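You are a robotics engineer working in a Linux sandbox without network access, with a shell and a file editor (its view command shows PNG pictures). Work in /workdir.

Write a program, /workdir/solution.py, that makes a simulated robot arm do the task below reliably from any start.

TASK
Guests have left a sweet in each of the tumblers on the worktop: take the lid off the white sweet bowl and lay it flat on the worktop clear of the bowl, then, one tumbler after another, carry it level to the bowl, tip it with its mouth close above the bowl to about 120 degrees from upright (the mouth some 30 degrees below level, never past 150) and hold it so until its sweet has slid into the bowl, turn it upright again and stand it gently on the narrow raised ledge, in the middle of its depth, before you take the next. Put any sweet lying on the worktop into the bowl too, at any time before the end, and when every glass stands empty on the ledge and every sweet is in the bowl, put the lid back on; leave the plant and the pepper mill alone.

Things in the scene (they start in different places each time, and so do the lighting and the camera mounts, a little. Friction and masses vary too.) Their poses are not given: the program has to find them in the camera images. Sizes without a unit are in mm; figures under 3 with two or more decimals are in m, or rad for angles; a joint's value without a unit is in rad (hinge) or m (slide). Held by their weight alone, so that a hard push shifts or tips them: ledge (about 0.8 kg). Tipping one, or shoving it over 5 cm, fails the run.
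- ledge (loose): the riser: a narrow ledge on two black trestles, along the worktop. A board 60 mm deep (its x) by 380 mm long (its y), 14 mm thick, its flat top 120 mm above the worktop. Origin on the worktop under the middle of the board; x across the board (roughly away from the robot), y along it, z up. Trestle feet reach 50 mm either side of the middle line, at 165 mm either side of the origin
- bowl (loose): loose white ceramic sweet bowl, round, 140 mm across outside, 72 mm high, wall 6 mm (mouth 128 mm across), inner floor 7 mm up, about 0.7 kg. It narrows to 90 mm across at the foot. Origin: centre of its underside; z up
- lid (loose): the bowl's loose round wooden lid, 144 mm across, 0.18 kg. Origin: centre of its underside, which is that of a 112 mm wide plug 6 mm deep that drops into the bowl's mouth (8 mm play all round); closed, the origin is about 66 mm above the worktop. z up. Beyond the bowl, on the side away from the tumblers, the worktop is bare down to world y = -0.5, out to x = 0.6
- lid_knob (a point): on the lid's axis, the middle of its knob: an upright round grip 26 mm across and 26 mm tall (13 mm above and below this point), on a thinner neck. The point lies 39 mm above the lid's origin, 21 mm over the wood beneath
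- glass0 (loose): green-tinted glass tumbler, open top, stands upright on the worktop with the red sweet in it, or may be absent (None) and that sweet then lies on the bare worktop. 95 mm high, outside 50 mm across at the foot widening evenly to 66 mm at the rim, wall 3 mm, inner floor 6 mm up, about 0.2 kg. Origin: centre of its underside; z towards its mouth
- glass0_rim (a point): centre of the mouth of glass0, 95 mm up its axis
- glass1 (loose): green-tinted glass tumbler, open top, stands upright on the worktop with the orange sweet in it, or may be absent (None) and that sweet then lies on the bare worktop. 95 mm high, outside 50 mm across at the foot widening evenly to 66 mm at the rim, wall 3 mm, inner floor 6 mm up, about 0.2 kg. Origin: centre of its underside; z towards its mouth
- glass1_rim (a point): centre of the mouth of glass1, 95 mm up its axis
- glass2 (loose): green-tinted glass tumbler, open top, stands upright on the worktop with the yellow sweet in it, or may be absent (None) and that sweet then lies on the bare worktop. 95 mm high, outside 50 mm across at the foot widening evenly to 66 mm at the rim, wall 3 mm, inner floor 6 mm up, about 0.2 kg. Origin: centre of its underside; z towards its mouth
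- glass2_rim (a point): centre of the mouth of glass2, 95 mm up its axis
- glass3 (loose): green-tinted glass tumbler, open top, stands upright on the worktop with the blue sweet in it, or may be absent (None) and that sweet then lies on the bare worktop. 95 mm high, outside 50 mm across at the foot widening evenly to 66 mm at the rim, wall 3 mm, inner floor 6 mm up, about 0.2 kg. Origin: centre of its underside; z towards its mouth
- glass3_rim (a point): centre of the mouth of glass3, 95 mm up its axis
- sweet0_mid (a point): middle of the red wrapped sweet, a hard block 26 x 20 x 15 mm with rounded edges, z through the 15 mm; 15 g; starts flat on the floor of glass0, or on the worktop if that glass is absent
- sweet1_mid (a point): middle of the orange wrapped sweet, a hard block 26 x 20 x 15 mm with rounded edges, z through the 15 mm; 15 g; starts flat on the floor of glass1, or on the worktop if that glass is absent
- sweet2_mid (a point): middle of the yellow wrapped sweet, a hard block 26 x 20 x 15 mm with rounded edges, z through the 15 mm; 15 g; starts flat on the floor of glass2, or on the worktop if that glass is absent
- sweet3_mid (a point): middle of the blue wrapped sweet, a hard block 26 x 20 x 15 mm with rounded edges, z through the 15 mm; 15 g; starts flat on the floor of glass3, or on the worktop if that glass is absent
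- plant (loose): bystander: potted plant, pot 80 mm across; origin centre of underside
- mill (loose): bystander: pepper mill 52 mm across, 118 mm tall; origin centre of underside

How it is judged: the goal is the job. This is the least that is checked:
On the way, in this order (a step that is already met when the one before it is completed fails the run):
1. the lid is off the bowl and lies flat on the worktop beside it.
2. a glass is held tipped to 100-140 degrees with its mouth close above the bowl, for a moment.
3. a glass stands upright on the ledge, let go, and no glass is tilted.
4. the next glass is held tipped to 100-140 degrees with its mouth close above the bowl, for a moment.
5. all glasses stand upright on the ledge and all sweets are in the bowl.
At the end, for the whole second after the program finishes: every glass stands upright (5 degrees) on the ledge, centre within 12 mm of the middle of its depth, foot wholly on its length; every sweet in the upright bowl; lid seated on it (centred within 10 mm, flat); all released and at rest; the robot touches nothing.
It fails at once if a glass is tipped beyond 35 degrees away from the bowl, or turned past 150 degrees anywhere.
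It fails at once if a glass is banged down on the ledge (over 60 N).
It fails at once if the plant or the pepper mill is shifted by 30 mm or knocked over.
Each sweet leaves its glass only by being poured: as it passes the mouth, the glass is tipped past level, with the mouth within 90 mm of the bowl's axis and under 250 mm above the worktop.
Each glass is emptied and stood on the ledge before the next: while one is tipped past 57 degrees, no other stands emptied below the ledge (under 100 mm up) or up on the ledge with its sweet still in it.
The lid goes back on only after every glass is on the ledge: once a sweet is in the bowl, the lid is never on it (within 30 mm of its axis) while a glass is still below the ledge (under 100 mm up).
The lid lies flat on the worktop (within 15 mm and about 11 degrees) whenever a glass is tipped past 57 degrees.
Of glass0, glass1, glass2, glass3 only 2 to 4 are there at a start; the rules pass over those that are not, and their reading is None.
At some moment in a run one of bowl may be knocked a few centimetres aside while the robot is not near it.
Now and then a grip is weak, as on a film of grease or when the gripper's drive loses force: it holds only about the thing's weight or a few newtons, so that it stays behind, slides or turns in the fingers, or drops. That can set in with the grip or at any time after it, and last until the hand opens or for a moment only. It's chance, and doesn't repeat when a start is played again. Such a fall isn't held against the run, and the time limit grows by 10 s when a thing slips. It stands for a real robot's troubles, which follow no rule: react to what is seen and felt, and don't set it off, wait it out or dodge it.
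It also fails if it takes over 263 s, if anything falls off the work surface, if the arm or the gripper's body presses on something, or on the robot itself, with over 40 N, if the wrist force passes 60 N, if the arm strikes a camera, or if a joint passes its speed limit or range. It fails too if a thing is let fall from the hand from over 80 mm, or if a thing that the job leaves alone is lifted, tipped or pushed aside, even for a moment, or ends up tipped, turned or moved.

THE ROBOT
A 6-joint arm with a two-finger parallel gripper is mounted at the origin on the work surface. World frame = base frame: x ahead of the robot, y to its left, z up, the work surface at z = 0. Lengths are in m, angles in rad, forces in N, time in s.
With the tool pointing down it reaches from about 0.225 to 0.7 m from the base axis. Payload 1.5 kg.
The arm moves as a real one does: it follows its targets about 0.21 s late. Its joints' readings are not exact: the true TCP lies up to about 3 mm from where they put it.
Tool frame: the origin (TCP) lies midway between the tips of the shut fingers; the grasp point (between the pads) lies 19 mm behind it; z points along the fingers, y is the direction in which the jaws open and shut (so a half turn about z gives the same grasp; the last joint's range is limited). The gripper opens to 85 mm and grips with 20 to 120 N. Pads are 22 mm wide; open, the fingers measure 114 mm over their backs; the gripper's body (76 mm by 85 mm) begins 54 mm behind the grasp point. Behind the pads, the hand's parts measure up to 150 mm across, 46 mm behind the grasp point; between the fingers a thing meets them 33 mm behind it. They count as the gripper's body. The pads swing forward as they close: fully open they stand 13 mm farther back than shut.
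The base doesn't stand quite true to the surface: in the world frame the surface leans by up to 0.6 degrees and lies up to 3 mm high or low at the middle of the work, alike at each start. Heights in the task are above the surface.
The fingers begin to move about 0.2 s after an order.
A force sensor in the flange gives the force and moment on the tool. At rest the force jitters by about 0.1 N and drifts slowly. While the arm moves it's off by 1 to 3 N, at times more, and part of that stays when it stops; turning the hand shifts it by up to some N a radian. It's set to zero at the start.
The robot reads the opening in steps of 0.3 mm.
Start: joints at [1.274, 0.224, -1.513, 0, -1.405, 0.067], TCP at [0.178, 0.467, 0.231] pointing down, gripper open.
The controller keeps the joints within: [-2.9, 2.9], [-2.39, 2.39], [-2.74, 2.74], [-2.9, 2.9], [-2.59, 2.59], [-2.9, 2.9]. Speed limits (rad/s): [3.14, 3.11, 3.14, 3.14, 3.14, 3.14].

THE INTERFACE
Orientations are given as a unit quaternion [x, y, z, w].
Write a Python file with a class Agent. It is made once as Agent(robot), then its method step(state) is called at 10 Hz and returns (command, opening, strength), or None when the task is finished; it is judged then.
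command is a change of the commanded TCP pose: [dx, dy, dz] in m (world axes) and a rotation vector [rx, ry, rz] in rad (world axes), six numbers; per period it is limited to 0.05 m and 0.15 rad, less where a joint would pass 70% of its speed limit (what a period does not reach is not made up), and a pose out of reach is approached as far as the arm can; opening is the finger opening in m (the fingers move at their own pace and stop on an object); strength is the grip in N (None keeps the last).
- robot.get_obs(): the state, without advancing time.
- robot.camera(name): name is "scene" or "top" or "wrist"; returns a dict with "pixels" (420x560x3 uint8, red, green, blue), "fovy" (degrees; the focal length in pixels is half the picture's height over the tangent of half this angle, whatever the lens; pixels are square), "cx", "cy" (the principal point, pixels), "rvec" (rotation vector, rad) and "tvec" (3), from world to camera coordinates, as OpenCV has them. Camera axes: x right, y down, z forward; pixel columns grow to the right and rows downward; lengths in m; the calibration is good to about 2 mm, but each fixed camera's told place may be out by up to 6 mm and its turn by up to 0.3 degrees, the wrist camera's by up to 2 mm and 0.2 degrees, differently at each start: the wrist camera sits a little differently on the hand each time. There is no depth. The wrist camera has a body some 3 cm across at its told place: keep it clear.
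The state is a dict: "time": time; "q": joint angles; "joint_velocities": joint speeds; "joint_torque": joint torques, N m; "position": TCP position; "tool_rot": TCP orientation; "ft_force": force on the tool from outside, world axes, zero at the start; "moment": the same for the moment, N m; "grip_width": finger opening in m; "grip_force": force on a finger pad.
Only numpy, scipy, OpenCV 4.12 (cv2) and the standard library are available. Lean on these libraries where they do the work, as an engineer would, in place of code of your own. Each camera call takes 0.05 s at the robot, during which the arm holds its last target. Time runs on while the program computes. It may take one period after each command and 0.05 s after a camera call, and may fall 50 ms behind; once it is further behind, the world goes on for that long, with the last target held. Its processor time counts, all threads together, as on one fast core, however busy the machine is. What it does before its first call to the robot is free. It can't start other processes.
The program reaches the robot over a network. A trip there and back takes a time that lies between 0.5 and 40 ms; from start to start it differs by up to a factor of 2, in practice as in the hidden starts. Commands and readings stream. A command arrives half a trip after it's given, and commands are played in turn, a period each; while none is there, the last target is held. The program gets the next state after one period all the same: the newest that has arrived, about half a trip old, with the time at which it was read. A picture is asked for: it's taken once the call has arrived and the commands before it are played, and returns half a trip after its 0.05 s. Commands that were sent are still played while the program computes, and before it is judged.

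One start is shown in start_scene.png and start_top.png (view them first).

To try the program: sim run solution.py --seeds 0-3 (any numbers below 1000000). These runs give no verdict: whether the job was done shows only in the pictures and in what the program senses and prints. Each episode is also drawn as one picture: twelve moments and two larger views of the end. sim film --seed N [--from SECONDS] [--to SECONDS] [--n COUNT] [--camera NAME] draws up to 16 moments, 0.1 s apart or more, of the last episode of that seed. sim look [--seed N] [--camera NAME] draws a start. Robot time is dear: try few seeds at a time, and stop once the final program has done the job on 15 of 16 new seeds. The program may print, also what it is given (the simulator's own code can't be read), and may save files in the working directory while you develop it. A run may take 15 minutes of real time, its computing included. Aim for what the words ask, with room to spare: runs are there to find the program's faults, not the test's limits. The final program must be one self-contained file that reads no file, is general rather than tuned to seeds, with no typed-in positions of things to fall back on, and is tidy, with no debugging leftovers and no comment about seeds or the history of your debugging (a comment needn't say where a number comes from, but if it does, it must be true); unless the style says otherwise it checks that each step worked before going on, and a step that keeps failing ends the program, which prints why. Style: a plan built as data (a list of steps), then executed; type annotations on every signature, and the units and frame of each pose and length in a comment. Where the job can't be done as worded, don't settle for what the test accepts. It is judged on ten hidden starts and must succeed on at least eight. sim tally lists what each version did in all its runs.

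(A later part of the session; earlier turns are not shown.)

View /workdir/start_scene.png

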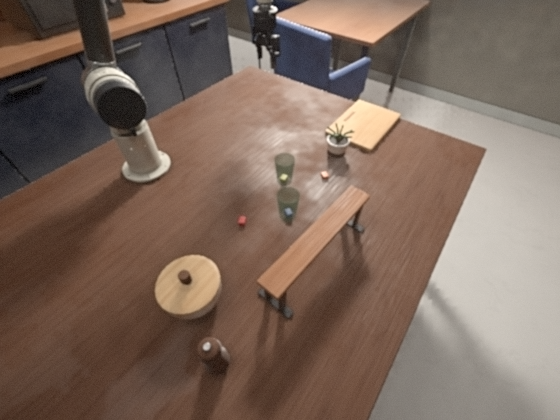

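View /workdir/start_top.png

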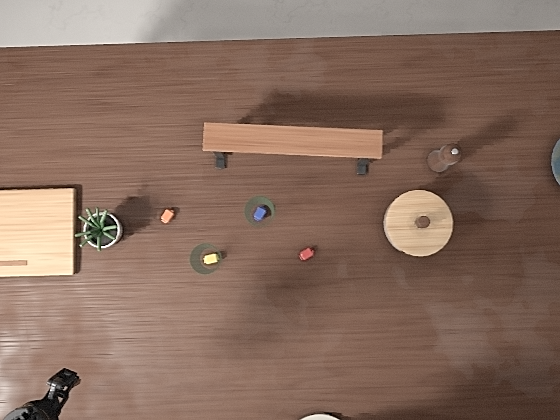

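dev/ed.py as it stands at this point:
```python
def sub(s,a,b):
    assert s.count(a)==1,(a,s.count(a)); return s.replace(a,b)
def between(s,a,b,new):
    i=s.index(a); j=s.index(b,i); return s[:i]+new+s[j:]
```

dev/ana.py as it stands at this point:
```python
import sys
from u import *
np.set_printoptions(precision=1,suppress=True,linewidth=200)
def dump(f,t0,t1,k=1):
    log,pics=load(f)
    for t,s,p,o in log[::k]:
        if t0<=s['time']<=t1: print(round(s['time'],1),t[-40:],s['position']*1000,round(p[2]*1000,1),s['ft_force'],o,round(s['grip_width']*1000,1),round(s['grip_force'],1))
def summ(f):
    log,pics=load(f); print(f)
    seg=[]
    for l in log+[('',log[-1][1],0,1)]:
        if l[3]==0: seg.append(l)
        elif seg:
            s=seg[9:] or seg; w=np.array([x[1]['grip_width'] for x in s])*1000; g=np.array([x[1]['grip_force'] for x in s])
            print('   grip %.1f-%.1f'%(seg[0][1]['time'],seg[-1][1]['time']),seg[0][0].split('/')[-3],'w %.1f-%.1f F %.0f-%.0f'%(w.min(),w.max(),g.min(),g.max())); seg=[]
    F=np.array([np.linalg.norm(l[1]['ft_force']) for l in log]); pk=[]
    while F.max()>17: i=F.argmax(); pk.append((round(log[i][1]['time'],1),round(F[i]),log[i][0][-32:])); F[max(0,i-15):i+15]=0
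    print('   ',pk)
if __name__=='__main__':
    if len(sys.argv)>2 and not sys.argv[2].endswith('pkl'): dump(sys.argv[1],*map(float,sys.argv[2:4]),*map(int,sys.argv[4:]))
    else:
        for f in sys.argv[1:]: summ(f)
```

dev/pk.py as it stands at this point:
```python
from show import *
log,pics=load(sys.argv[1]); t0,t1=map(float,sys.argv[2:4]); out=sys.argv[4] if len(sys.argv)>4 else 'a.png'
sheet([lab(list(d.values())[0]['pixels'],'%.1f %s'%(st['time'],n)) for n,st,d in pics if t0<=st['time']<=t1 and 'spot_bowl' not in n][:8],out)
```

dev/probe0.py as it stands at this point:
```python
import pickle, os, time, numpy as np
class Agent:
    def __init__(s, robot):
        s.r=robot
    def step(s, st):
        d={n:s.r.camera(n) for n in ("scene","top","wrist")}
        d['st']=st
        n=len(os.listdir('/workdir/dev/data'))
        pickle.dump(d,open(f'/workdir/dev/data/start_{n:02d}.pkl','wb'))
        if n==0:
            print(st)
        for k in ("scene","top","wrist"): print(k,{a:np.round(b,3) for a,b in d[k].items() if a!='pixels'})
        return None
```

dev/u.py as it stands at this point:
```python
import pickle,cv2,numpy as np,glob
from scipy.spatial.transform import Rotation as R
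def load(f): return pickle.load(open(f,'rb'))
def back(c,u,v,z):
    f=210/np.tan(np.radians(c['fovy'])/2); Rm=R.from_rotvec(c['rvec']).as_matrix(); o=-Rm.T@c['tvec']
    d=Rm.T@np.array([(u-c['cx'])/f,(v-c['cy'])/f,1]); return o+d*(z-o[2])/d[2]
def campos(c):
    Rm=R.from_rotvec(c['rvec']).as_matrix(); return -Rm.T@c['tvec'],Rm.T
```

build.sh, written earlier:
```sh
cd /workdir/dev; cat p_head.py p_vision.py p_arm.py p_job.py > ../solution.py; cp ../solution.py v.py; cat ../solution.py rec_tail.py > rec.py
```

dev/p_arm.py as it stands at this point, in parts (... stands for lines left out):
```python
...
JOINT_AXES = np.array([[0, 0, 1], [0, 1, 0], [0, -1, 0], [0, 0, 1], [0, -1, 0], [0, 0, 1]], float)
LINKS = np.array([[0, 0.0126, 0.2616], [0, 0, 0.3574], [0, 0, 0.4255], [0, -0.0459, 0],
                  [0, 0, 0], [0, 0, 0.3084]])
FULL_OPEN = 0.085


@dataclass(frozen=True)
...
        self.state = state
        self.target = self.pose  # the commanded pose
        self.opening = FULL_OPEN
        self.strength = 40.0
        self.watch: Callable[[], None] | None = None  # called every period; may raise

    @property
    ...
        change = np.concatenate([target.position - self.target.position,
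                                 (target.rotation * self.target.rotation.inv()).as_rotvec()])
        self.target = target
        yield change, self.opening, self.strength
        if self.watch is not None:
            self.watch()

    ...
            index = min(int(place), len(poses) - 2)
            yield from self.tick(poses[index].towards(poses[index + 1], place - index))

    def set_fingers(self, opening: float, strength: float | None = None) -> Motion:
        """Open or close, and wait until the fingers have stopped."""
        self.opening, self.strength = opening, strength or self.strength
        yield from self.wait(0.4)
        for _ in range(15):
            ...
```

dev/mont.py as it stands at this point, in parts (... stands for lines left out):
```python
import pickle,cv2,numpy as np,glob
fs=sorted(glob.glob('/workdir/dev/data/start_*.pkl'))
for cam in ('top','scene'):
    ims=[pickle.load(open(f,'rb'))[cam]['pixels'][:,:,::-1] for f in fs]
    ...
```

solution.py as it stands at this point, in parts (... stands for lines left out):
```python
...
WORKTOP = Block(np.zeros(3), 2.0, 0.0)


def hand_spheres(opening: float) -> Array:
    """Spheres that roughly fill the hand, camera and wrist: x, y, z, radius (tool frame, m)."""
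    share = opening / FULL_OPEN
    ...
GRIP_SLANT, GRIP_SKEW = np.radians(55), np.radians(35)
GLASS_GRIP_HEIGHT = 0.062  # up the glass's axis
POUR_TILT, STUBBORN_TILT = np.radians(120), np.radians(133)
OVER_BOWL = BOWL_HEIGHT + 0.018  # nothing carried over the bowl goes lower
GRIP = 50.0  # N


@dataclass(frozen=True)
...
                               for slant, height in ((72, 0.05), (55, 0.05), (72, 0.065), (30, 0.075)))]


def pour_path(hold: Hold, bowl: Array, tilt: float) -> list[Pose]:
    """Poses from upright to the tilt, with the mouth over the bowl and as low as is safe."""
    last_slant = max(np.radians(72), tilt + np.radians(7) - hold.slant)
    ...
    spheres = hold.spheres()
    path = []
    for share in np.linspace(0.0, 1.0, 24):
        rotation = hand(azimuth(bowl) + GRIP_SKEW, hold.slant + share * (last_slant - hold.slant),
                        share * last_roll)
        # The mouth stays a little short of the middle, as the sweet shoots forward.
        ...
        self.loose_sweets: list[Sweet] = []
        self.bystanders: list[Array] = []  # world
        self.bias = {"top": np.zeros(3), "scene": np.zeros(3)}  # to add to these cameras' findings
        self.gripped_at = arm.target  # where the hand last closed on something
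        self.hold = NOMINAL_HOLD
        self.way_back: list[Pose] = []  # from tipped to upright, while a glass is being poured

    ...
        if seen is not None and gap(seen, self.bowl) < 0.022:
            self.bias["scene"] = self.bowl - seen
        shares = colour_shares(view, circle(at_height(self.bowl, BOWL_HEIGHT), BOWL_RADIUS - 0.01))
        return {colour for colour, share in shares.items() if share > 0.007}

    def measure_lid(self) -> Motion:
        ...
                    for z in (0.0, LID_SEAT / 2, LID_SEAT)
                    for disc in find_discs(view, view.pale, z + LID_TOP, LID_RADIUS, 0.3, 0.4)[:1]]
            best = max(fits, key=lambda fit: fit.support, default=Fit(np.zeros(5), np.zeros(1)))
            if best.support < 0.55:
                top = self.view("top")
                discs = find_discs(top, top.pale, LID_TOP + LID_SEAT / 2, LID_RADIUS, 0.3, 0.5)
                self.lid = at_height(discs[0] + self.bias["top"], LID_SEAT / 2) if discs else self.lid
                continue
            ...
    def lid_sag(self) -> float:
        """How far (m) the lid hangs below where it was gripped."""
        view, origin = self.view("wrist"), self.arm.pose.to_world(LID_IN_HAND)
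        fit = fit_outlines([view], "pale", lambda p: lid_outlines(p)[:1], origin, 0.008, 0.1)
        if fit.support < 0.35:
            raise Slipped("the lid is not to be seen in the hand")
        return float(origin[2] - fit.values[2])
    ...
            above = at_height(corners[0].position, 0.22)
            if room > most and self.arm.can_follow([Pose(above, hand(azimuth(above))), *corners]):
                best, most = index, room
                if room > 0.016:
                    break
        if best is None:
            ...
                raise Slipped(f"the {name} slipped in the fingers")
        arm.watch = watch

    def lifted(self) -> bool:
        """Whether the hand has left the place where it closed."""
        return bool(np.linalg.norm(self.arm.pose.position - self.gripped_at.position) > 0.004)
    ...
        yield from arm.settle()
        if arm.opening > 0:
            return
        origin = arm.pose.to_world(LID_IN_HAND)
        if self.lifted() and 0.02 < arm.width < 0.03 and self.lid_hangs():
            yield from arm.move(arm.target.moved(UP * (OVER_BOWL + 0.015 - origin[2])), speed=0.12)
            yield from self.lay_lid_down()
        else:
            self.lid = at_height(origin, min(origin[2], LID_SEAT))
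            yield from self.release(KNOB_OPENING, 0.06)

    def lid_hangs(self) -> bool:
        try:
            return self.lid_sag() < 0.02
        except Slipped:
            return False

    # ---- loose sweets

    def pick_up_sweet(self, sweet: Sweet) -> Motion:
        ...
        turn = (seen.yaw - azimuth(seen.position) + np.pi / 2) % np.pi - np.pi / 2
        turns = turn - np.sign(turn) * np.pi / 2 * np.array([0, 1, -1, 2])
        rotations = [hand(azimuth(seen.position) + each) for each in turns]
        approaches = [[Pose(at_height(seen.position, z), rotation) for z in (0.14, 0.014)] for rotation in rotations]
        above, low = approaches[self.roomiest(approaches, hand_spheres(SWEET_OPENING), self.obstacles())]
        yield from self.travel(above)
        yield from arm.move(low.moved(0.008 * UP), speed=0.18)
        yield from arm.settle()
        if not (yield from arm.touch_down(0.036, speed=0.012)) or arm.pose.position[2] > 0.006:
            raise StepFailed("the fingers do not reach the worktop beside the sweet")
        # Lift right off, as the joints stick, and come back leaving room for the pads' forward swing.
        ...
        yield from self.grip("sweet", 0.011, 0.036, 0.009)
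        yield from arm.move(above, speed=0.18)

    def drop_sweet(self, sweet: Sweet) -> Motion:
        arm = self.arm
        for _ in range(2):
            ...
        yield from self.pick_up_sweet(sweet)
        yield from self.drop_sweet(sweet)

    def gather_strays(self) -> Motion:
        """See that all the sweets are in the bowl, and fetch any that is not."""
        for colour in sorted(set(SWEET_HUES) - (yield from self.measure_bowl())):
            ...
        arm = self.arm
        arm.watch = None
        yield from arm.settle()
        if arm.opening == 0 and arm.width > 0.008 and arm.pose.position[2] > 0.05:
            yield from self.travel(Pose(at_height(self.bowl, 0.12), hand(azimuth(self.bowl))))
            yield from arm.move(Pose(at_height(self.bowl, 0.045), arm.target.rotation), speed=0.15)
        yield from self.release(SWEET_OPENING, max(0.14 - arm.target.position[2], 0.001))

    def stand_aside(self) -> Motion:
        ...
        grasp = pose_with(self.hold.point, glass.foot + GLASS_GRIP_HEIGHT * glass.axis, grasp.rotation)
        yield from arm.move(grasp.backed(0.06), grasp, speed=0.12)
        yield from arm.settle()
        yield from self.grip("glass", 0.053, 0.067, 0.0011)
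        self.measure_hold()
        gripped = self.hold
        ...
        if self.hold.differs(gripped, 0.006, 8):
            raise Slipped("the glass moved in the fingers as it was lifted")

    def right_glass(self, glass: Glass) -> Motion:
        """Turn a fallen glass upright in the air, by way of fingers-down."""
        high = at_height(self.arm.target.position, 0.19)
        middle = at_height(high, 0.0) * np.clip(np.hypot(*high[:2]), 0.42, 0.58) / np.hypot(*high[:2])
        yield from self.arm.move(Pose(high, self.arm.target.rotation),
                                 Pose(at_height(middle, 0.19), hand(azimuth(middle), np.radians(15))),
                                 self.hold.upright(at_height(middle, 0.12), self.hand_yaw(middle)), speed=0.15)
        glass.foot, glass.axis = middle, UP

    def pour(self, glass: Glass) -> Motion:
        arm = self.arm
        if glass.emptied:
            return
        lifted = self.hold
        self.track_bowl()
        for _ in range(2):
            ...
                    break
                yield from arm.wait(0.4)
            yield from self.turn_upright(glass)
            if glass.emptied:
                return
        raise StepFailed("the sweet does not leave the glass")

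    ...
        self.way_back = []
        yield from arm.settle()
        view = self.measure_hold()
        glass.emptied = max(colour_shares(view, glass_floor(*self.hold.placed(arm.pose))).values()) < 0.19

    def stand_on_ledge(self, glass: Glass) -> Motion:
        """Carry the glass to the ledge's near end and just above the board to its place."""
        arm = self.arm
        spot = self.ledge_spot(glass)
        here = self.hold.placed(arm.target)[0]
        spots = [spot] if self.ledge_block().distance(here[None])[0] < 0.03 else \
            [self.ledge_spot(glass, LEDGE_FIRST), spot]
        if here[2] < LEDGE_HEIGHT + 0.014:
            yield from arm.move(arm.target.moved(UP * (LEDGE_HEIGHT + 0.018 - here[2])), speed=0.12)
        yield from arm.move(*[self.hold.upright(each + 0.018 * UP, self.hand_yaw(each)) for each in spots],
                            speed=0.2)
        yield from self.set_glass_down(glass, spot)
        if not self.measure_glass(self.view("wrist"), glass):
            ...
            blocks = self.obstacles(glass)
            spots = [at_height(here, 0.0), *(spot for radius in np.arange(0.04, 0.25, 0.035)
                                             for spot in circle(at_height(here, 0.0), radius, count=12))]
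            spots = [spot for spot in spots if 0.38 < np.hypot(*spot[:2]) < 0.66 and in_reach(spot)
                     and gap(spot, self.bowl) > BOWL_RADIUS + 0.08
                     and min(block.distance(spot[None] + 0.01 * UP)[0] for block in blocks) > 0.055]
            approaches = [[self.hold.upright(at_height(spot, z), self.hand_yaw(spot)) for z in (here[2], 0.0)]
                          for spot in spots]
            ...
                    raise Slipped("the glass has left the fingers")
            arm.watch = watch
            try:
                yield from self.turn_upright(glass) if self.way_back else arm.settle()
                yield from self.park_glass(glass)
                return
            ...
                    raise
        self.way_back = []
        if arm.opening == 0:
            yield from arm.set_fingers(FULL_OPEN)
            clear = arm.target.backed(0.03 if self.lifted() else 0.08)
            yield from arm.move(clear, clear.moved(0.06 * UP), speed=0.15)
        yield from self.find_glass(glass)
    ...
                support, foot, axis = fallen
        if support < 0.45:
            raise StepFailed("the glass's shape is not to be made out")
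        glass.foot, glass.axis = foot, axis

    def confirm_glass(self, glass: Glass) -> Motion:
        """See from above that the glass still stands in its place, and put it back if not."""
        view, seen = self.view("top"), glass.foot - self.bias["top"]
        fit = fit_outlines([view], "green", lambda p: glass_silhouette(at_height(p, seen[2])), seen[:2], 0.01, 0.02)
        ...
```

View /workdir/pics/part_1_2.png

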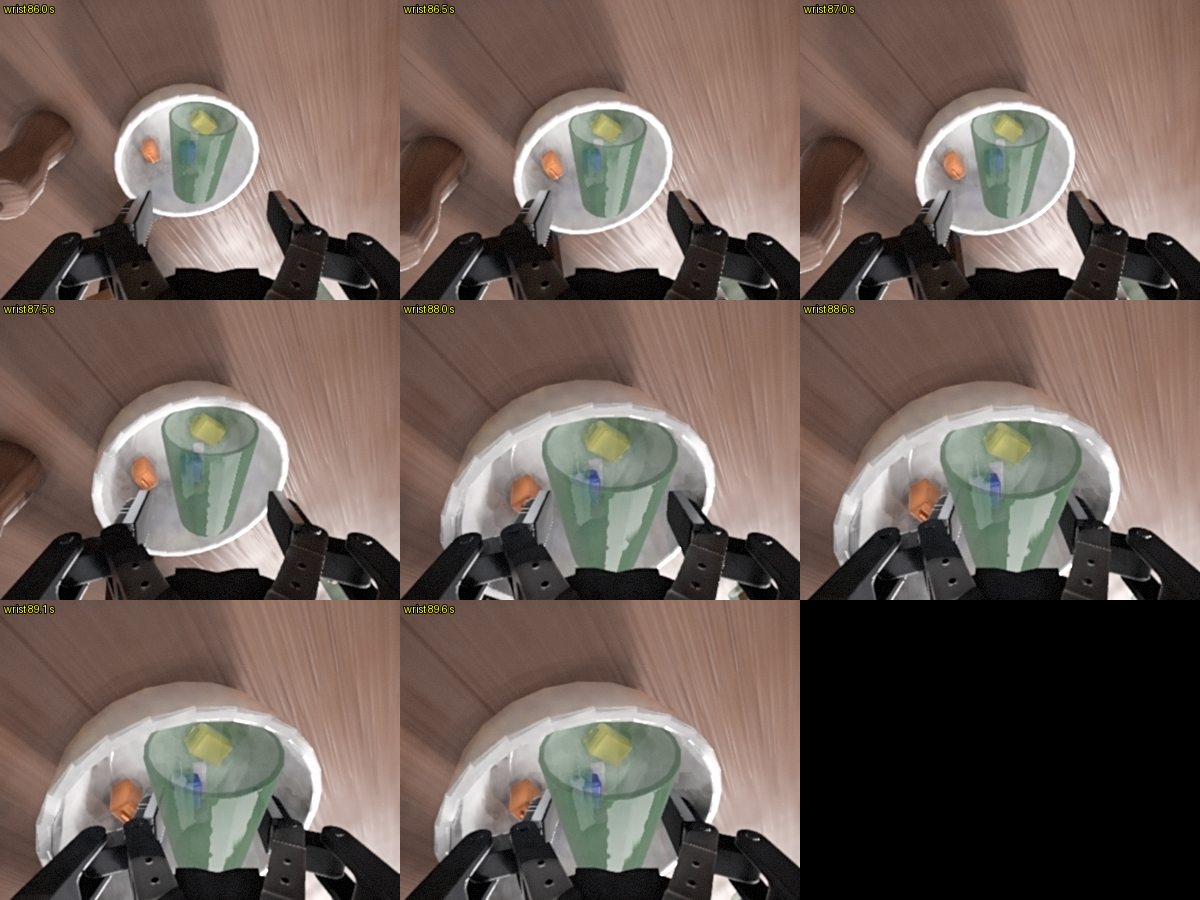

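```bash
cd /workdir/dev; python3 - <<'E'
from ed import *
s=open('p_job.py').read()
s=sub(s,'''        self.gripped_at = arm.target  # where the hand last closed on something
''','''        self.delivered: set[str] = set()  # colours of the sweets that were let go over the bowl
        self.gripped_at = arm.target  # where the hand last closed on something
        self.opened_to = FULL_OPEN  # and the opening, m, for which it had room there
''')
s=between(s,"    def grip(","    def lifted(",'''    def grip(self, name: str, least: float, most: float, tolerance: float, firm: bool = False) -> Motion:
        """Close on a thing of this width (m), then watch the grip until the release.

        The watch objects if the width changes by the tolerance (m) or, if firm, the force fades.
        """
        arm = self.arm
        self.gripped_at, self.opened_to = arm.pose, arm.opening
        yield from arm.set_fingers(0.0)
        width = arm.width
        if not least < width < most:
            raise StepFailed(f"the fingers closed to {width * 1000:.0f} mm on the {name}")
        if arm.grip_is_weak:
            raise Slipped(f"the grip on the {name} is weak")

        def watch() -> None:
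            if abs(arm.width - width) > tolerance or (firm and arm.grip_is_weak):
                raise Slipped(f"the {name} slips in the fingers")
        arm.watch = watch

''')
s=sub(s,"GRIP = 50.0  # N\n","")
s=between(s,'        yield from self.grip("glass"',"    def right_glass",'''        yield from self.grip("glass", 0.053, 0.067, 0.0022, firm=True)
        gripped = self.hold
        lowest = glass_silhouette(glass.foot, glass.axis)[0][0][:, 2].min()
        yield from arm.move(grasp.moved(UP * max(OVER_BOWL - lowest, 0.018)), speed=0.12)
        yield from arm.settle()
        self.measure_hold()
        if tilt_of(glass.axis) > 0:
            yield from self.right_glass(glass)
        elif self.hold.differs(gripped, 0.009, 9):
            raise Slipped("the glass moved in the fingers as it was lifted")

''')
s=sub(s,'''self.hand_yaw(middle)), speed=0.15)
''','''self.hand_yaw(middle)), speed=0.15)
        yield from self.arm.settle()
''')
s=sub(s,'''            yield from arm.set_fingers(FULL_OPEN)
            clear''','''            yield from arm.set_fingers(self.opened_to)
            clear''')
s=sub(s,'''        glass.foot, glass.axis = foot, axis

    def confirm''','''        glass.foot, glass.axis = foot, axis
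        glass.emptied &= gap(middle, self.bowl) > BOWL_RADIUS

    def confirm''')
s=between(s,"    def drop_sweet(","    def gather_strays",'''    def lower_into_bowl(self) -> Motion:
        """Bring the sweet in the hand low into the bowl, beside the one before it."""
        rotation = hand(azimuth(self.bowl))
        aside = rotation.apply([0.013 * (-1) ** len(self.delivered), 0.0, 0.0])
        self.track_bowl()
        for _ in range(2):
            yield from self.travel(Pose(at_height(self.bowl + aside, 0.12), rotation), speed=0.25)
            if not self.track_bowl():
                break
        yield from self.arm.move(Pose(at_height(self.bowl + aside, 0.045), rotation), speed=0.15)
        yield from self.arm.settle()

    def drop_sweet(self, sweet: Sweet) -> Motion:
        yield from self.lower_into_bowl()
        yield from self.release(self.arm.width + 0.014, 0.09)
        self.delivered.add(sweet.colour)
        if sweet.colour not in (yield from self.measure_bowl()):
            raise StepFailed("the sweet is not to be seen in the bowl")

    def find_sweet(self, sweet: Sweet) -> Motion:
        """Look for a missing sweet with the fixed cameras; True if it has to be picked up."""
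        yield from self.stand_aside()
        for camera in ("top", "scene"):
            for seen in self.sweets_on_worktop(self.view(camera)):
                seen.position += self.bias[camera]
                if seen.colour == sweet.colour and self.lies_free(seen):
                    sweet.position = seen.position
                    return True
                if seen.colour == sweet.colour and any(gap(seen.position, glass.foot) < GLASS_RIM_RADIUS
                                                       for glass in self.glasses if not glass.emptied):
                    self.delivered.add(sweet.colour)  # it has dropped into a glass, and is poured with it
        if sweet.colour not in self.delivered:
            raise StepFailed(f"the {sweet.colour} sweet is nowhere to be seen")
        print(f"The {sweet.colour} sweet is not on the worktop: taking it to be hidden under another.")
        return False

    def gather_sweet(self, sweet: Sweet) -> Motion:
        """Put the sweet into the bowl; after a first try, it has to be looked for anew."""
        if sweet in self.loose_sweets:
            self.loose_sweets.remove(sweet)
        elif sweet.colour in (yield from self.measure_bowl()) or not (yield from self.find_sweet(sweet)):
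            return
        yield from self.pick_up_sweet(sweet)
        yield from self.drop_sweet(sweet)

''')
s=between(s,"        if arm.opening == 0 and arm.width > 0.008 and","        yield from self.release(SWEET_OPENING, max",'''        if arm.opening == 0 and arm.width > 0.008 and self.lifted():
            yield from self.lower_into_bowl()
''')
s=sub(s,'''            if glass.emptied:
                return
        raise StepFailed("the sweet does not leave''','''            if glass.emptied:
                return
        raise StepFailed("the sweet does not leave''')
s=sub(s,'''values()) < 0.19
''','''values()) < 0.19
        if glass.emptied:
            self.delivered.add(glass.colour)
''')
s=sub(s,'''        return {colour for colour, share in shares.items() if share > 0.007}''','''        return {colour for colour, share in shares.items() if share > 0.008}''')
open('p_job.py','w').write(s)
s=open('p_arm.py').read()
s=sub(s,"FULL_OPEN = 0.085\n","FULL_OPEN = 0.085  # m\nGRIP = 50.0  # N\n")
s=sub(s,"        self.strength = 40.0\n","")
s=sub(s,"self.opening, self.strength\n        if","self.opening, GRIP\n        if")
s=sub(s,"opening: float, strength: float | None = None)","opening: float)")
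s=sub(s,"self.opening, self.strength = opening, strength or self.strength","self.opening = opening")
s=sub(s,'''    def tick(''','''    @property
    def grip_is_weak(self) -> bool:
        return bool(self.state["grip_force"] < GRIP / 2)

    def tick(''')
open('p_arm.py','w').write(s)
E
. ./build.sh
mk i2.py "[('pour/wait',4,4,.012)]"
mk i3.py "[('seat_lid/lower_lid/move',12,4,.012)]"
cat >> i3.py <<'E'
_pour=Job.pour
def pour(s,g):
    if not hasattr(s,'did'):
        s.did=1; a=s.arm
        yield from _pour(s,g)
        p=np.array([.40,-.02,.0])
        yield from a.move(s.hold.upright(at_height(p,.13),.6),pose_with(s.hold.point,at_height(p,.07),hand(.6,-.15)))
        yield from a.settle(); a.watch=None; yield from a.set_fingers(.08); yield from a.wait(.5); a.opening=0.;raise Slipped('test')
    yield from _pour(s,g)
Job.pour=pour
E
cd ..; sim run dev/i3.py --seeds 4 > dev/o1 & sim run dev/i2.py --seeds 2 > dev/o2 ; wait; cat dev/o1 dev/o2
```

```text
seed 4: ran (164.55 s, 1.17 s of it while the program computed)
  peaks (forces smoothed over 0.04 s; joint_speed as a share of its limit): {'wrist_N': 19.36, 'joint_speed': 0.53}
  printed:
      0.1 s  done: survey the worktop
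      3.4 s  done: measure the ledge
     17.8 s  done: take the lid off
     19.8 s  done: measure the bowl
     41.3 s  done: put the loose red sweet in the bowl
     61.4 s  done: put the loose orange sweet in the bowl
     81.1 s  failed: empty the glass with the blue sweet and stand it on the ledge: test
     81.4 s  the glass has left the fingers
    109.6 s  done: empty the glass with the blue sweet and stand it on the ledge
    131.7 s  done: empty the glass with the yellow sweet and stand it on the ledge
    134.1 s  done: see that every sweet is in the bowl
    134.1 s  done: see that glass 1 still stands on the ledge
    134.1 s  done: see that glass 2 still stands on the ledge
    INJECT 141.4 ('seat_lid/lower_lid/move', 12, 4, 0.012)
    141.7 s  failed: put the lid back on: the lid's knob slips in the fingers
    147.4 s  failed: put the lid back on: the lid is not to be seen in the hand
    162.8 s  done: put the lid back on
    REC /workdir/dev/rec/090129_528.pkl miss [[-1.1, 1.8, 0.6], [-0.2, 1.2, 0.7]] lid [ 0.1 -0.1 -0.2]
seed 4 drawn, picture: /workdir/pics/film_28_4.png
1 run
seed 2: ran (165.58 s, 2.16 s of it while the program computed)
  peaks (forces smoothed over 0.04 s; joint_speed as a share of its limit): {'wrist_N': 35.78, 'joint_speed': 0.53}
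  printed:
      0.1 s  done: survey the worktop
      3.4 s  done: measure the ledge
     17.5 s  done: take the lid off
     19.5 s  done: measure the bowl
     39.9 s  done: put the loose blue sweet in the bowl
     56.7 s  done: put the loose orange sweet in the bowl
    INJECT 69.5 ('pour/wait', 4, 4, 0.012)
     69.8 s  failed: empty the glass with the yellow sweet and stand it on the ledge: the glass slips in the fingers
     70.2 s  the glass has left the fingers
    124.0 s  done: empty the glass with the yellow sweet and stand it on the ledge
    147.7 s  done: empty the glass with the red sweet and stand it on the ledge
    150.1 s  done: see that every sweet is in the bowl
    150.1 s  done: see that glass 1 still stands on the ledge
    150.1 s  done: see that glass 2 still stands on the ledge
    163.9 s  done: put the lid back on
    REC /workdir/dev/rec/090140_489.pkl miss [[-0.1, 1.4, -1.3], [-0.1, 1.0, 0.2]] lid [-0.1 -1.2  0.3]
seed 2 drawn, picture: /workdir/pics/film_27_2.png
1 run
```

```bash
cd /workdir/dev; python3 ana.py rec/090129_528.pkl rec/090140_489.pkl; python3 pk.py rec/090129_528.pkl 82 101 a.png; python3 pk.py rec/090129_528.pkl 142 157 b.png; python3 -c "
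import cv2,numpy as np
cv2.imwrite('a.png',np.vstack([cv2.imread('a.png'),cv2.imread('b.png')]))"
```

View /workdir/dev/a.png

```text
rec/090129_528.pkl
   grip 7.7-14.8 grip w 24.6-24.6 F 49-50
   grip 31.4-38.0 grip w 18.4-18.4 F 53-54
   grip 51.8-58.3 grip w 18.4-18.4 F 52-53
   grip 65.9-80.0 grip w 60.0-60.0 F 53-54
   grip 81.1-81.6 recover_glass w 38.9-80.2 F 0-3
   grip 95.7-107.5 grip w 57.6-57.6 F 50-54
   grip 113.3-129.7 grip w 61.4-61.4 F 54-55
   grip 137.8-147.7 grip w 21.9-36.8 F 0-53
   grip 152.7-159.9 grip w 24.6-24.6 F 49-50
    [(96.2, 21, 's/pick_up_glass/grip/set_fingers'), (50.4, 18, 'gather_sweet/pick_up_sweet/move')]
rec/090140_489.pkl
   grip 7.5-14.6 grip w 24.6-24.6 F 49-50
   grip 30.3-36.8 grip w 24.3-24.3 F 52-52
   grip 48.3-53.7 grip w 19.8-19.8 F 5-5
   grip 61.4-70.7 grip w 0.0-71.8 F 0-54
   grip 88.2-100.8 grip w 57.6-57.9 F 52-53
   grip 106.1-121.8 grip w 60.7-60.7 F 54-54
   grip 128.2-145.6 grip w 59.7-59.7 F 53-54
   grip 153.9-161.0 grip w 24.6-24.6 F 49-50
    [(47.0, 36, 'gather_sweet/pick_up_sweet/move'), (106.5, 19, 's/pick_up_glass/grip/set_fingers')]
```

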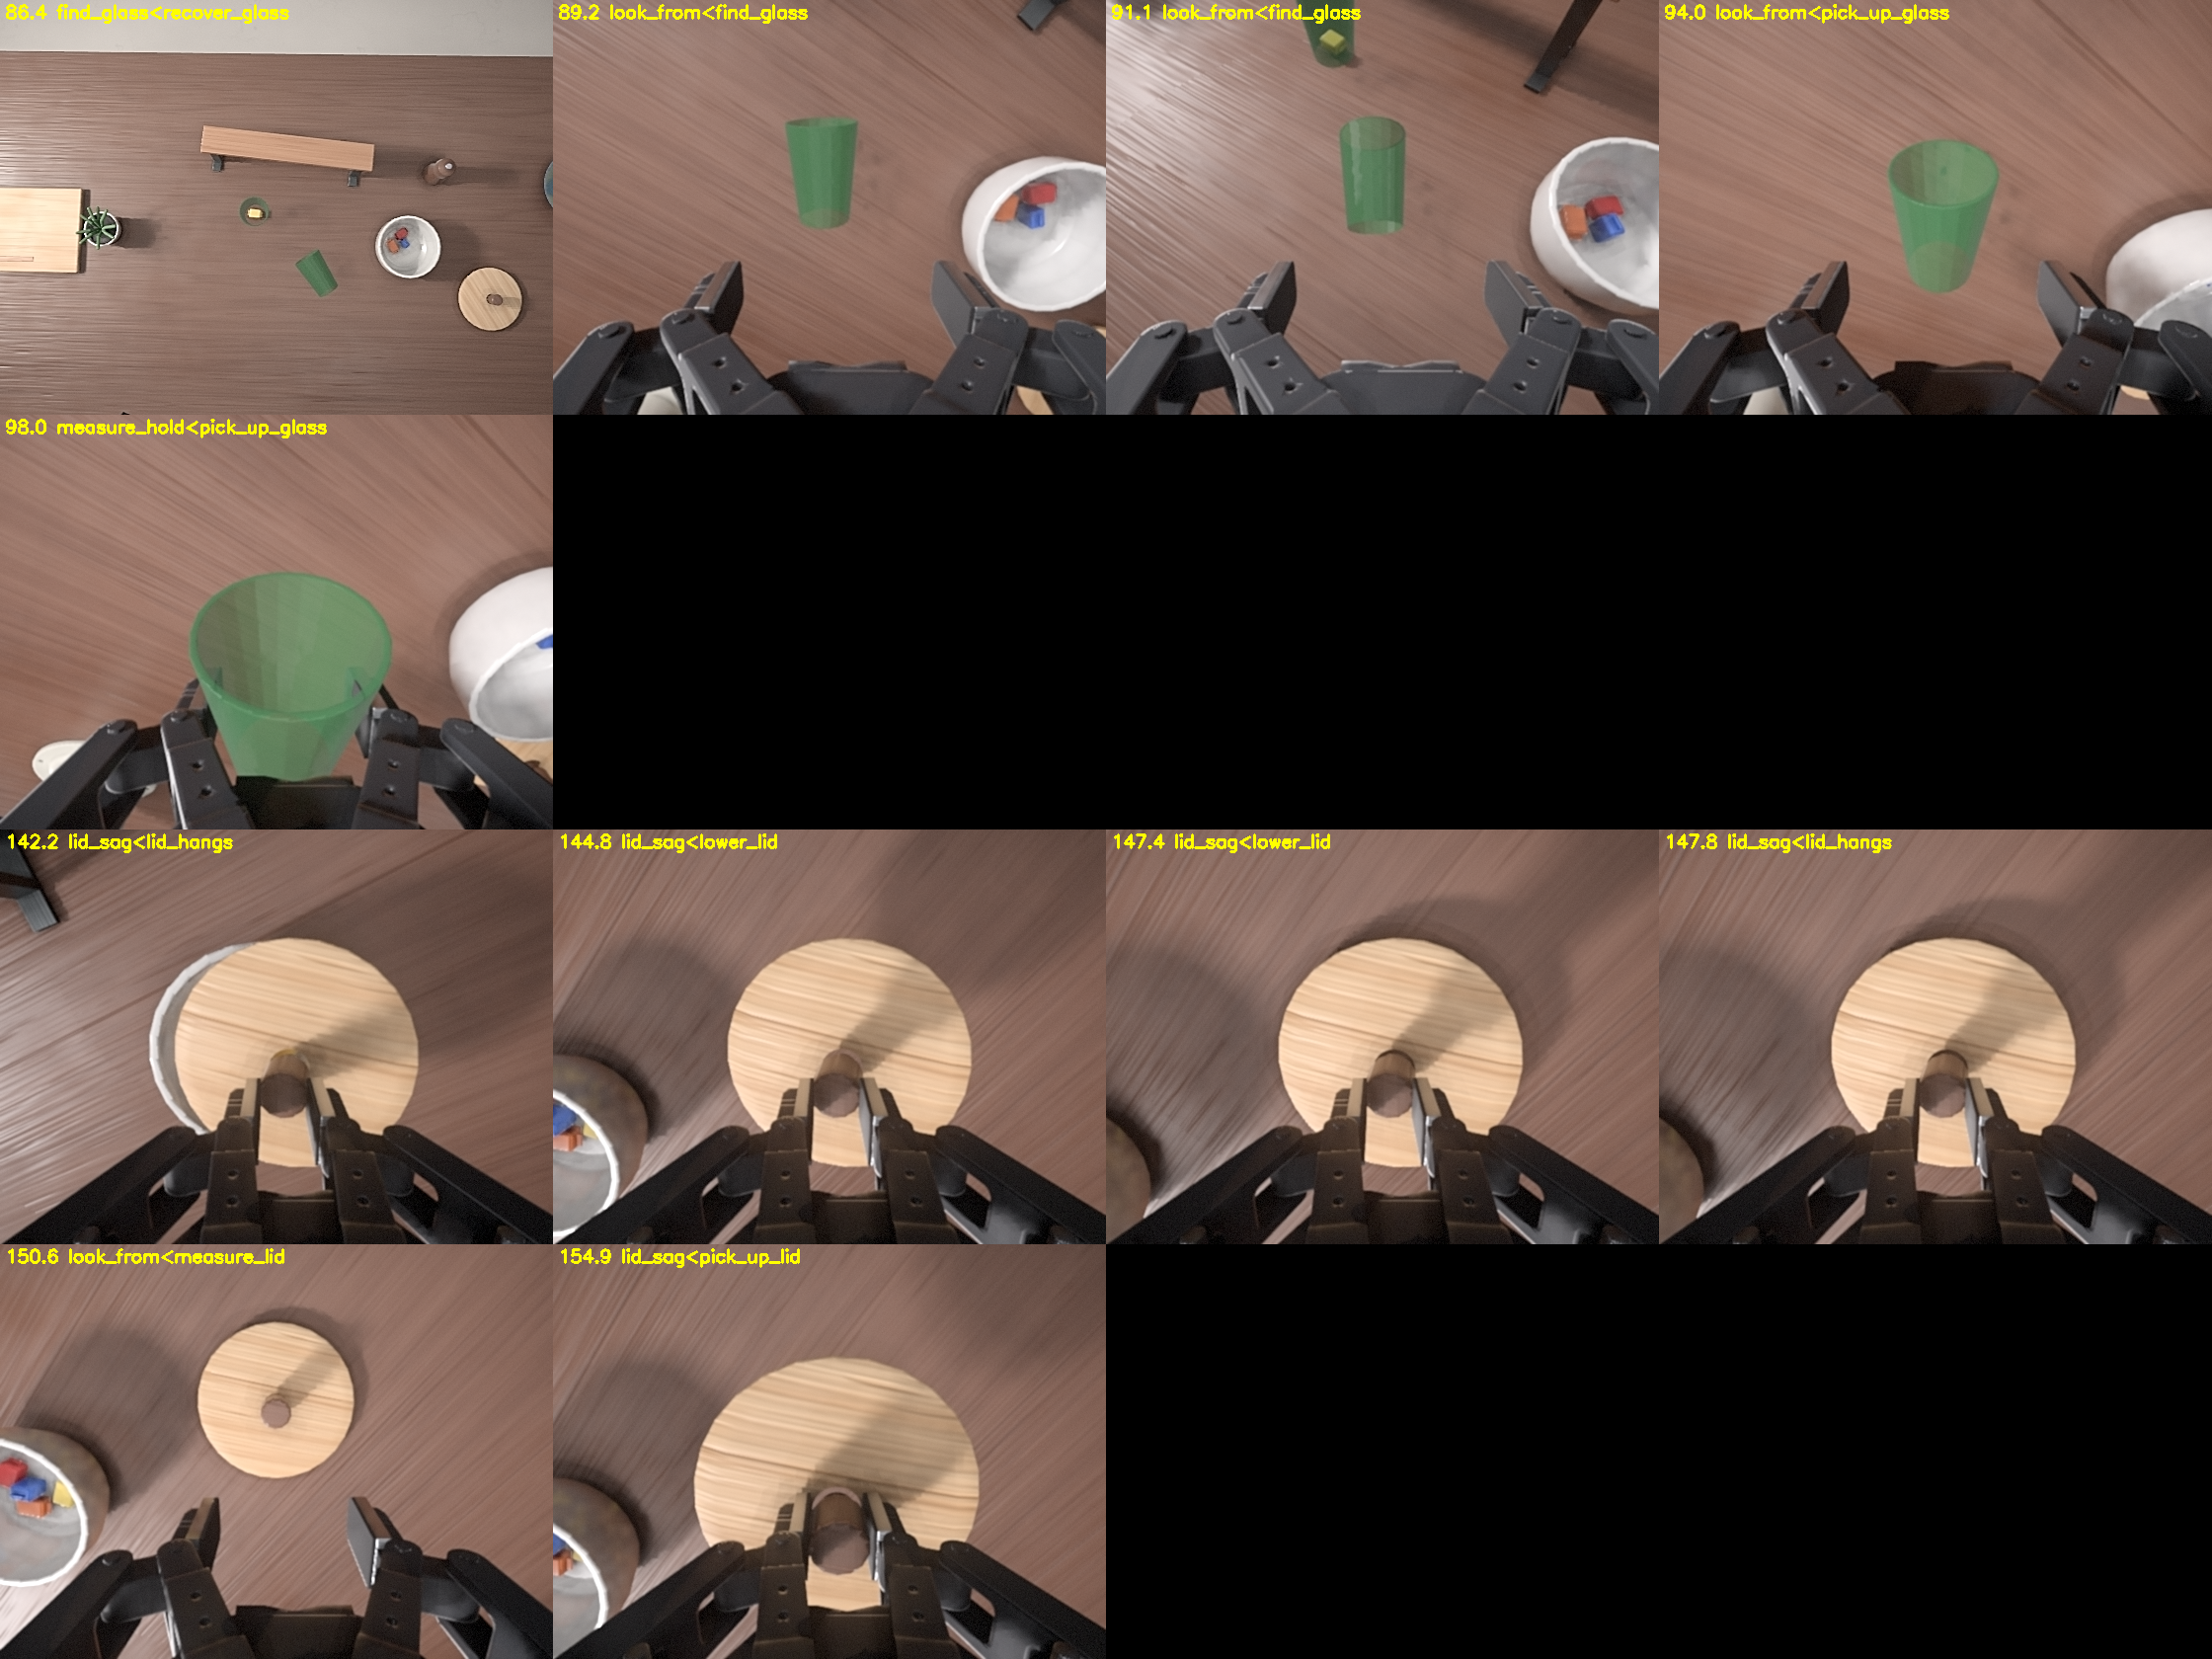

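```bash
cd /workdir/dev; python3 - <<'E'
from ed import *
s=open('p_job.py').read()
s=between(s,'''        fit = fit_outlines([view], "pale", lambda p: lid_outlines(p)[:1]''',"        if fit.support < 0.35",'''        fit = max((fit_outlines([view], "pale", lambda p: lid_outlines(p)[:1], origin - sag * UP, 0.008, 0.1)
                   for sag in (0.0, 0.022)), key=lambda each: each.support)
''')
s=between(s,"        origin = arm.pose.to_world(LID_IN_HAND)\n        if self.lifted()","    # ---- loose sweets",'''        origin = arm.pose.to_world(LID_IN_HAND)
        if self.lifted() and 0.02 < arm.width < 0.03:
            origin -= self.lid_sag() * UP
            if gap(origin, self.lid) > 0.03:
                yield from arm.move(arm.target.moved(UP * max(OVER_BOWL - origin[2], 0.0)), speed=0.12)
                yield from self.lay_lid_down()
                return
            if origin[2] > self.lid[2] + 0.005:
                yield from self.lower_lid(self.lid)
        else:
            self.lid = at_height(origin, min(origin[2], LID_SEAT))
        yield from self.release(KNOB_OPENING, 0.06)

''')
s=sub(s,'''            if best.support < 0.55:
                top''','''            if best.support < 0.55:
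                yield from self.stand_aside()
                top''')
s=sub(s,'''        yield from arm.move(low.moved(0.008 * UP), speed=0.18)
        yield from arm.settle()
        if not (yield from arm.touch_down(0.036, speed=0.012)) or arm.pose.position[2] > 0.006:''','''        yield from arm.move(low.moved(0.012 * UP), speed=0.18)
        yield from arm.move(low, speed=0.04)
        yield from arm.settle()
        if not (yield from arm.touch_down(0.026, speed=0.007)) or arm.pose.position[2] > 0.008:''')
s=sub(s,"for z in (0.14, 0.014)]","for z in (0.14, 0.010)]")
s=sub(s,'0.067, 0.0022, firm','0.067, 0.0016, firm')
s=sub(s,"def pour_path(hold: Hold, bowl: Array, tilt: float)","def pour_path(hold: Hold, bowl: Array, tilt: float, skew: float)")
s=sub(s,"hand(azimuth(bowl) + GRIP_SKEW, hold.slant + share","hand(azimuth(bowl) + skew, hold.slant + share")
s=between(s,"    def pour(","    def stand_on_ledge",'''    def plan_pour(self, glass: Glass, tilt: float) -> list[Pose]:
        """A pouring path that swings clear of the ledge and the other glasses."""
        paths = [pour_path(self.hold, self.bowl, tilt, GRIP_SKEW + turn) for turn in np.radians([0, 15, 30])]
        return paths[self.roomiest(paths, self.hold.spheres(), self.obstacles(glass))]

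    def pour(self, glass: Glass) -> Motion:
        arm = self.arm
        if glass.emptied:
            return
        lifted = self.hold
        self.track_bowl()
        for _ in range(2):
            yield from arm.move(self.plan_pour(glass, POUR_TILT)[0], speed=0.2)
            yield from arm.settle()
            if not self.track_bowl():
                break
        self.measure_hold()
        if self.hold.differs(lifted, 0.004, 5):
            raise Slipped("the glass moved in the fingers on the way to the bowl")
        for tilt in (POUR_TILT, STUBBORN_TILT, STUBBORN_TILT):
            path = self.plan_pour(glass, tilt)
            self.way_back = path[::-1]
            yield from arm.move(*path, turn_rate=TIP_RATE)
            yield from arm.wait(1.0)
            for _ in range(5):
                rim = glass_rim(*self.hold.placed(arm.pose))
                if colour_shares(self.view("wrist"), rim)[glass.colour] < 0.02:
                    break
                yield from arm.wait(0.4)
            yield from self.turn_upright()
            # Seen against the white bowl, a sweet would cover a third of the glass's floor.
            view = self.measure_hold()
            if self.hold.differs(lifted, 0.008, 10):
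                raise Slipped("the glass moved in the fingers as it was tipped")
            if max(colour_shares(view, glass_floor(*self.hold.placed(arm.pose))).values()) < 0.19:
                glass.emptied = True
                self.delivered.add(glass.colour)
                return
        raise StepFailed("the sweet does not leave the glass")

    def turn_upright(self) -> Motion:
        """Go back along the pouring path and rise to the height for the ledge."""
        arm = self.arm
        nearest = int(np.argmin([(pose.rotation * arm.target.rotation.inv()).magnitude()
                                 for pose in self.way_back]))
        yield from arm.move(*self.way_back[nearest:], self.way_back[-1].moved(UP * (OVER_LEDGE - OVER_BOWL)),
                            turn_rate=TIP_RATE)
        self.way_back = []
        yield from arm.settle()

''')
s=sub(s,"self.turn_upright(glass) if","self.turn_upright() if")
s=sub(s,"OVER_BOWL = BOWL_HEIGHT + 0.018  # nothing carried over the bowl goes lower\n","TIP_RATE = 1.35  # rad/s\nOVER_BOWL, OVER_LEDGE = BOWL_HEIGHT + 0.018, LEDGE_HEIGHT + 0.018  # world z of what is carried there\n")
s=sub(s,'''        if here[2] < LEDGE_HEIGHT + 0.014:
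            yield from arm.move(arm.target.moved(UP * (LEDGE_HEIGHT + 0.018 - here[2])), speed=0.12)
        yield from arm.move(*[self.hold.upright(each + 0.018 * UP, self.hand_yaw(each)) for each in spots],
                            speed=0.2)''','''        if here[2] < OVER_LEDGE - 0.004:
            yield from arm.move(arm.target.moved(UP * (OVER_LEDGE - here[2])), speed=0.12)
        yield from arm.move(*[self.hold.upright(at_height(each, OVER_LEDGE), self.hand_yaw(each))
                              for each in spots], speed=0.2)''')
s=sub(s,'''if 0.38 < np.hypot(*spot[:2]) < 0.66 and in_reach(spot)
''','''if 0.38 < np.hypot(*spot[:2]) < 0.66
                     and spot[0] < self.ledge[0] - 0.1 and self.bowl[1] < spot[1]
''')
s=sub(s,"room > 0.016:","room > 0.015:")
open('p_job.py','w').write(s)
E
. ./build.sh
cat > probe0.py <<'E'
import pickle
class Agent:
    def __init__(s, robot): s.r=robot
    def step(s, st):
        d={n:s.r.camera(n) for n in ("scene","top")}; d['st']=st
        pickle.dump(d,open('/workdir/dev/data/start_%d.pkl'%d['top']['pixels'].sum(),'wb'))
E
sim run probe0.py --seeds 100-139 | tail -1
cat > t7.py <<'E'
from u import *
from v import *
class Rb:
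    def __init__(s,d): s.d=d
    def camera(s,n): return s.d[n]
B=[];G=[];L=[];P=[]
for f in sorted(glob.glob('data/start_*.pkl')):
    d=load(f); j=Job(Rb(d),Arm(d['st']))
    try: list(j.survey())
    except StepFailed as e: print(f,e,[(s.colour,s.position.round(2)) for s in j.loose_sweets],[(g.colour,g.foot.round(2)) for g in j.glasses]); continue
    cs={g.colour for g in j.glasses}|{s.colour for s in j.loose_sweets}
    if len(cs)!=4 or len(j.bystanders)!=1: print(f,cs,[b.round(2) for b in j.bystanders])
    B.append(j.bowl);L.append(j.ledge);P+=j.bystanders[:1]
for a in (B,L,P): print(np.min(a,0).round(3),np.max(a,0).round(3),len(a))
E
python3 t7.py
```

```text
40 run
data/start_05.pkl {'orange', 'blue', 'yellow', 'red'} [array([0.51, 0.46, 0.1 ]), array([0.43, 0.55, 0.1 ])]
data/start_08.pkl {'orange', 'blue', 'yellow', 'red'} [array([0.5 , 0.46, 0.1 ]), array([0.44, 0.55, 0.1 ]), array([0.56, 0.55, 0.1 ]), array([ 0.53, -0.21,  0.1 ])]
data/start_09.pkl {'orange', 'blue', 'yellow', 'red'} [array([0.52, 0.47, 0.1 ]), array([ 0.53, -0.14,  0.1 ])]
data/start_15.pkl {'orange', 'blue', 'yellow', 'red'} [array([0.5 , 0.48, 0.1 ]), array([ 0.51, -0.22,  0.1 ])]
data/start_78175101.pkl {'orange', 'blue', 'yellow', 'red'} [array([0.5 , 0.45, 0.1 ]), array([0.43, 0.54, 0.1 ])]
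data/start_78778928.pkl {'orange', 'blue', 'yellow', 'red'} [array([0.5 , 0.46, 0.1 ]), array([ 0.51, -0.19,  0.1 ])]
data/start_80980307.pkl {'orange', 'blue', 'yellow', 'red'} [array([0.51, 0.48, 0.1 ]), array([ 0.47, -0.25,  0.1 ]), array([ 0.39, -0.25,  0.1 ])]
data/start_81658996.pkl {'orange', 'blue', 'yellow', 'red'} [array([0.5 , 0.45, 0.1 ]), array([0.56, 0.55, 0.1 ])]
data/start_82597976.pkl {'orange', 'blue', 'yellow', 'red'} [array([0.51, 0.45, 0.1 ]), array([0.16, 0.53, 0.1 ]), array([ 0.4 , -0.24,  0.1 ]), array([ 0.49, -0.25,  0.1 ]), array([0.56, 0.54, 0.1 ]), array([ 0.68, -0.1 ,  0.1 ])]
data/start_84864760.pkl {'orange', 'blue', 'yellow', 'red'} [array([0.51, 0.46, 0.1 ]), array([0.44, 0.55, 0.1 ]), array([ 0.54, -0.2 ,  0.1 ]), array([ 0.46, -0.22,  0.1 ]), array([ 0.51, -0.15,  0.1 ])]
data/start_85662857.pkl {'orange', 'blue', 'yellow', 'red'} [array([0.51, 0.46, 0.1 ]), array([ 0.51, -0.25,  0.1 ]), array([ 0.43, -0.27,  0.1 ])]
data/start_85745965.pkl {'orange', 'blue', 'yellow', 'red'} [array([0.5 , 0.46, 0.1 ]), array([ 0.44, -0.23,  0.1 ]), array([ 0.52, -0.22,  0.1 ])]
data/start_86687505.pkl {'orange', 'blue', 'yellow', 'red'} [array([0.5 , 0.46, 0.1 ]), array([ 0.49, -0.15,  0.1 ])]
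data/start_87317200.pkl {'orange', 'blue', 'yellow', 'red'} [array([0.5 , 0.47, 0.1 ]), array([0.43, 0.55, 0.1 ])]
data/start_87700407.pkl {'orange', 'blue', 'yellow', 'red'} [array([0.51, 0.45, 0.1 ]), array([ 0.51, -0.19,  0.1 ])]
data/start_88767910.pkl {'orange', 'blue', 'yellow', 'red'} [array([0.5 , 0.45, 0.1 ]), array([ 0.5 , -0.18,  0.1 ])]
data/start_89983257.pkl {'orange', 'blue', 'yellow', 'red'} [array([0.51, 0.47, 0.1 ]), array([0.44, 0.54, 0.1 ])]
data/start_90153828.pkl {'orange', 'blue', 'yellow', 'red'} [array([0.5 , 0.46, 0.1 ]), array([ 0.48, -0.23,  0.1 ])]
data/start_91648924.pkl {'orange', 'blue', 'yellow', 'red'} [array([0.51, 0.46, 0.1 ]), array([ 0.52, -0.16,  0.1 ]), array([ 0.44, -0.17,  0.1 ]), array([ 0.51, -0.21,  0.1 ]), array([ 0.46, -0.21,  0.1 ])]
data/start_92670094.pkl 2 glasses and 1 loose sweets were seen [('orange', array([0.55, 0.13, 0.  ]))] [('yellow', array([0.46, 0.22, 0.  ])), ('red', array([0.53, 0.32, 0.  ]))]
[ 0.429 -0.248  0.   ] [ 0.501 -0.161  0.   ] 55
[ 0.653  0.028 -0.118] [0.691 0.099 0.122] 55
[0.483 0.445 0.095] [0.525 0.481 0.095] 55
```

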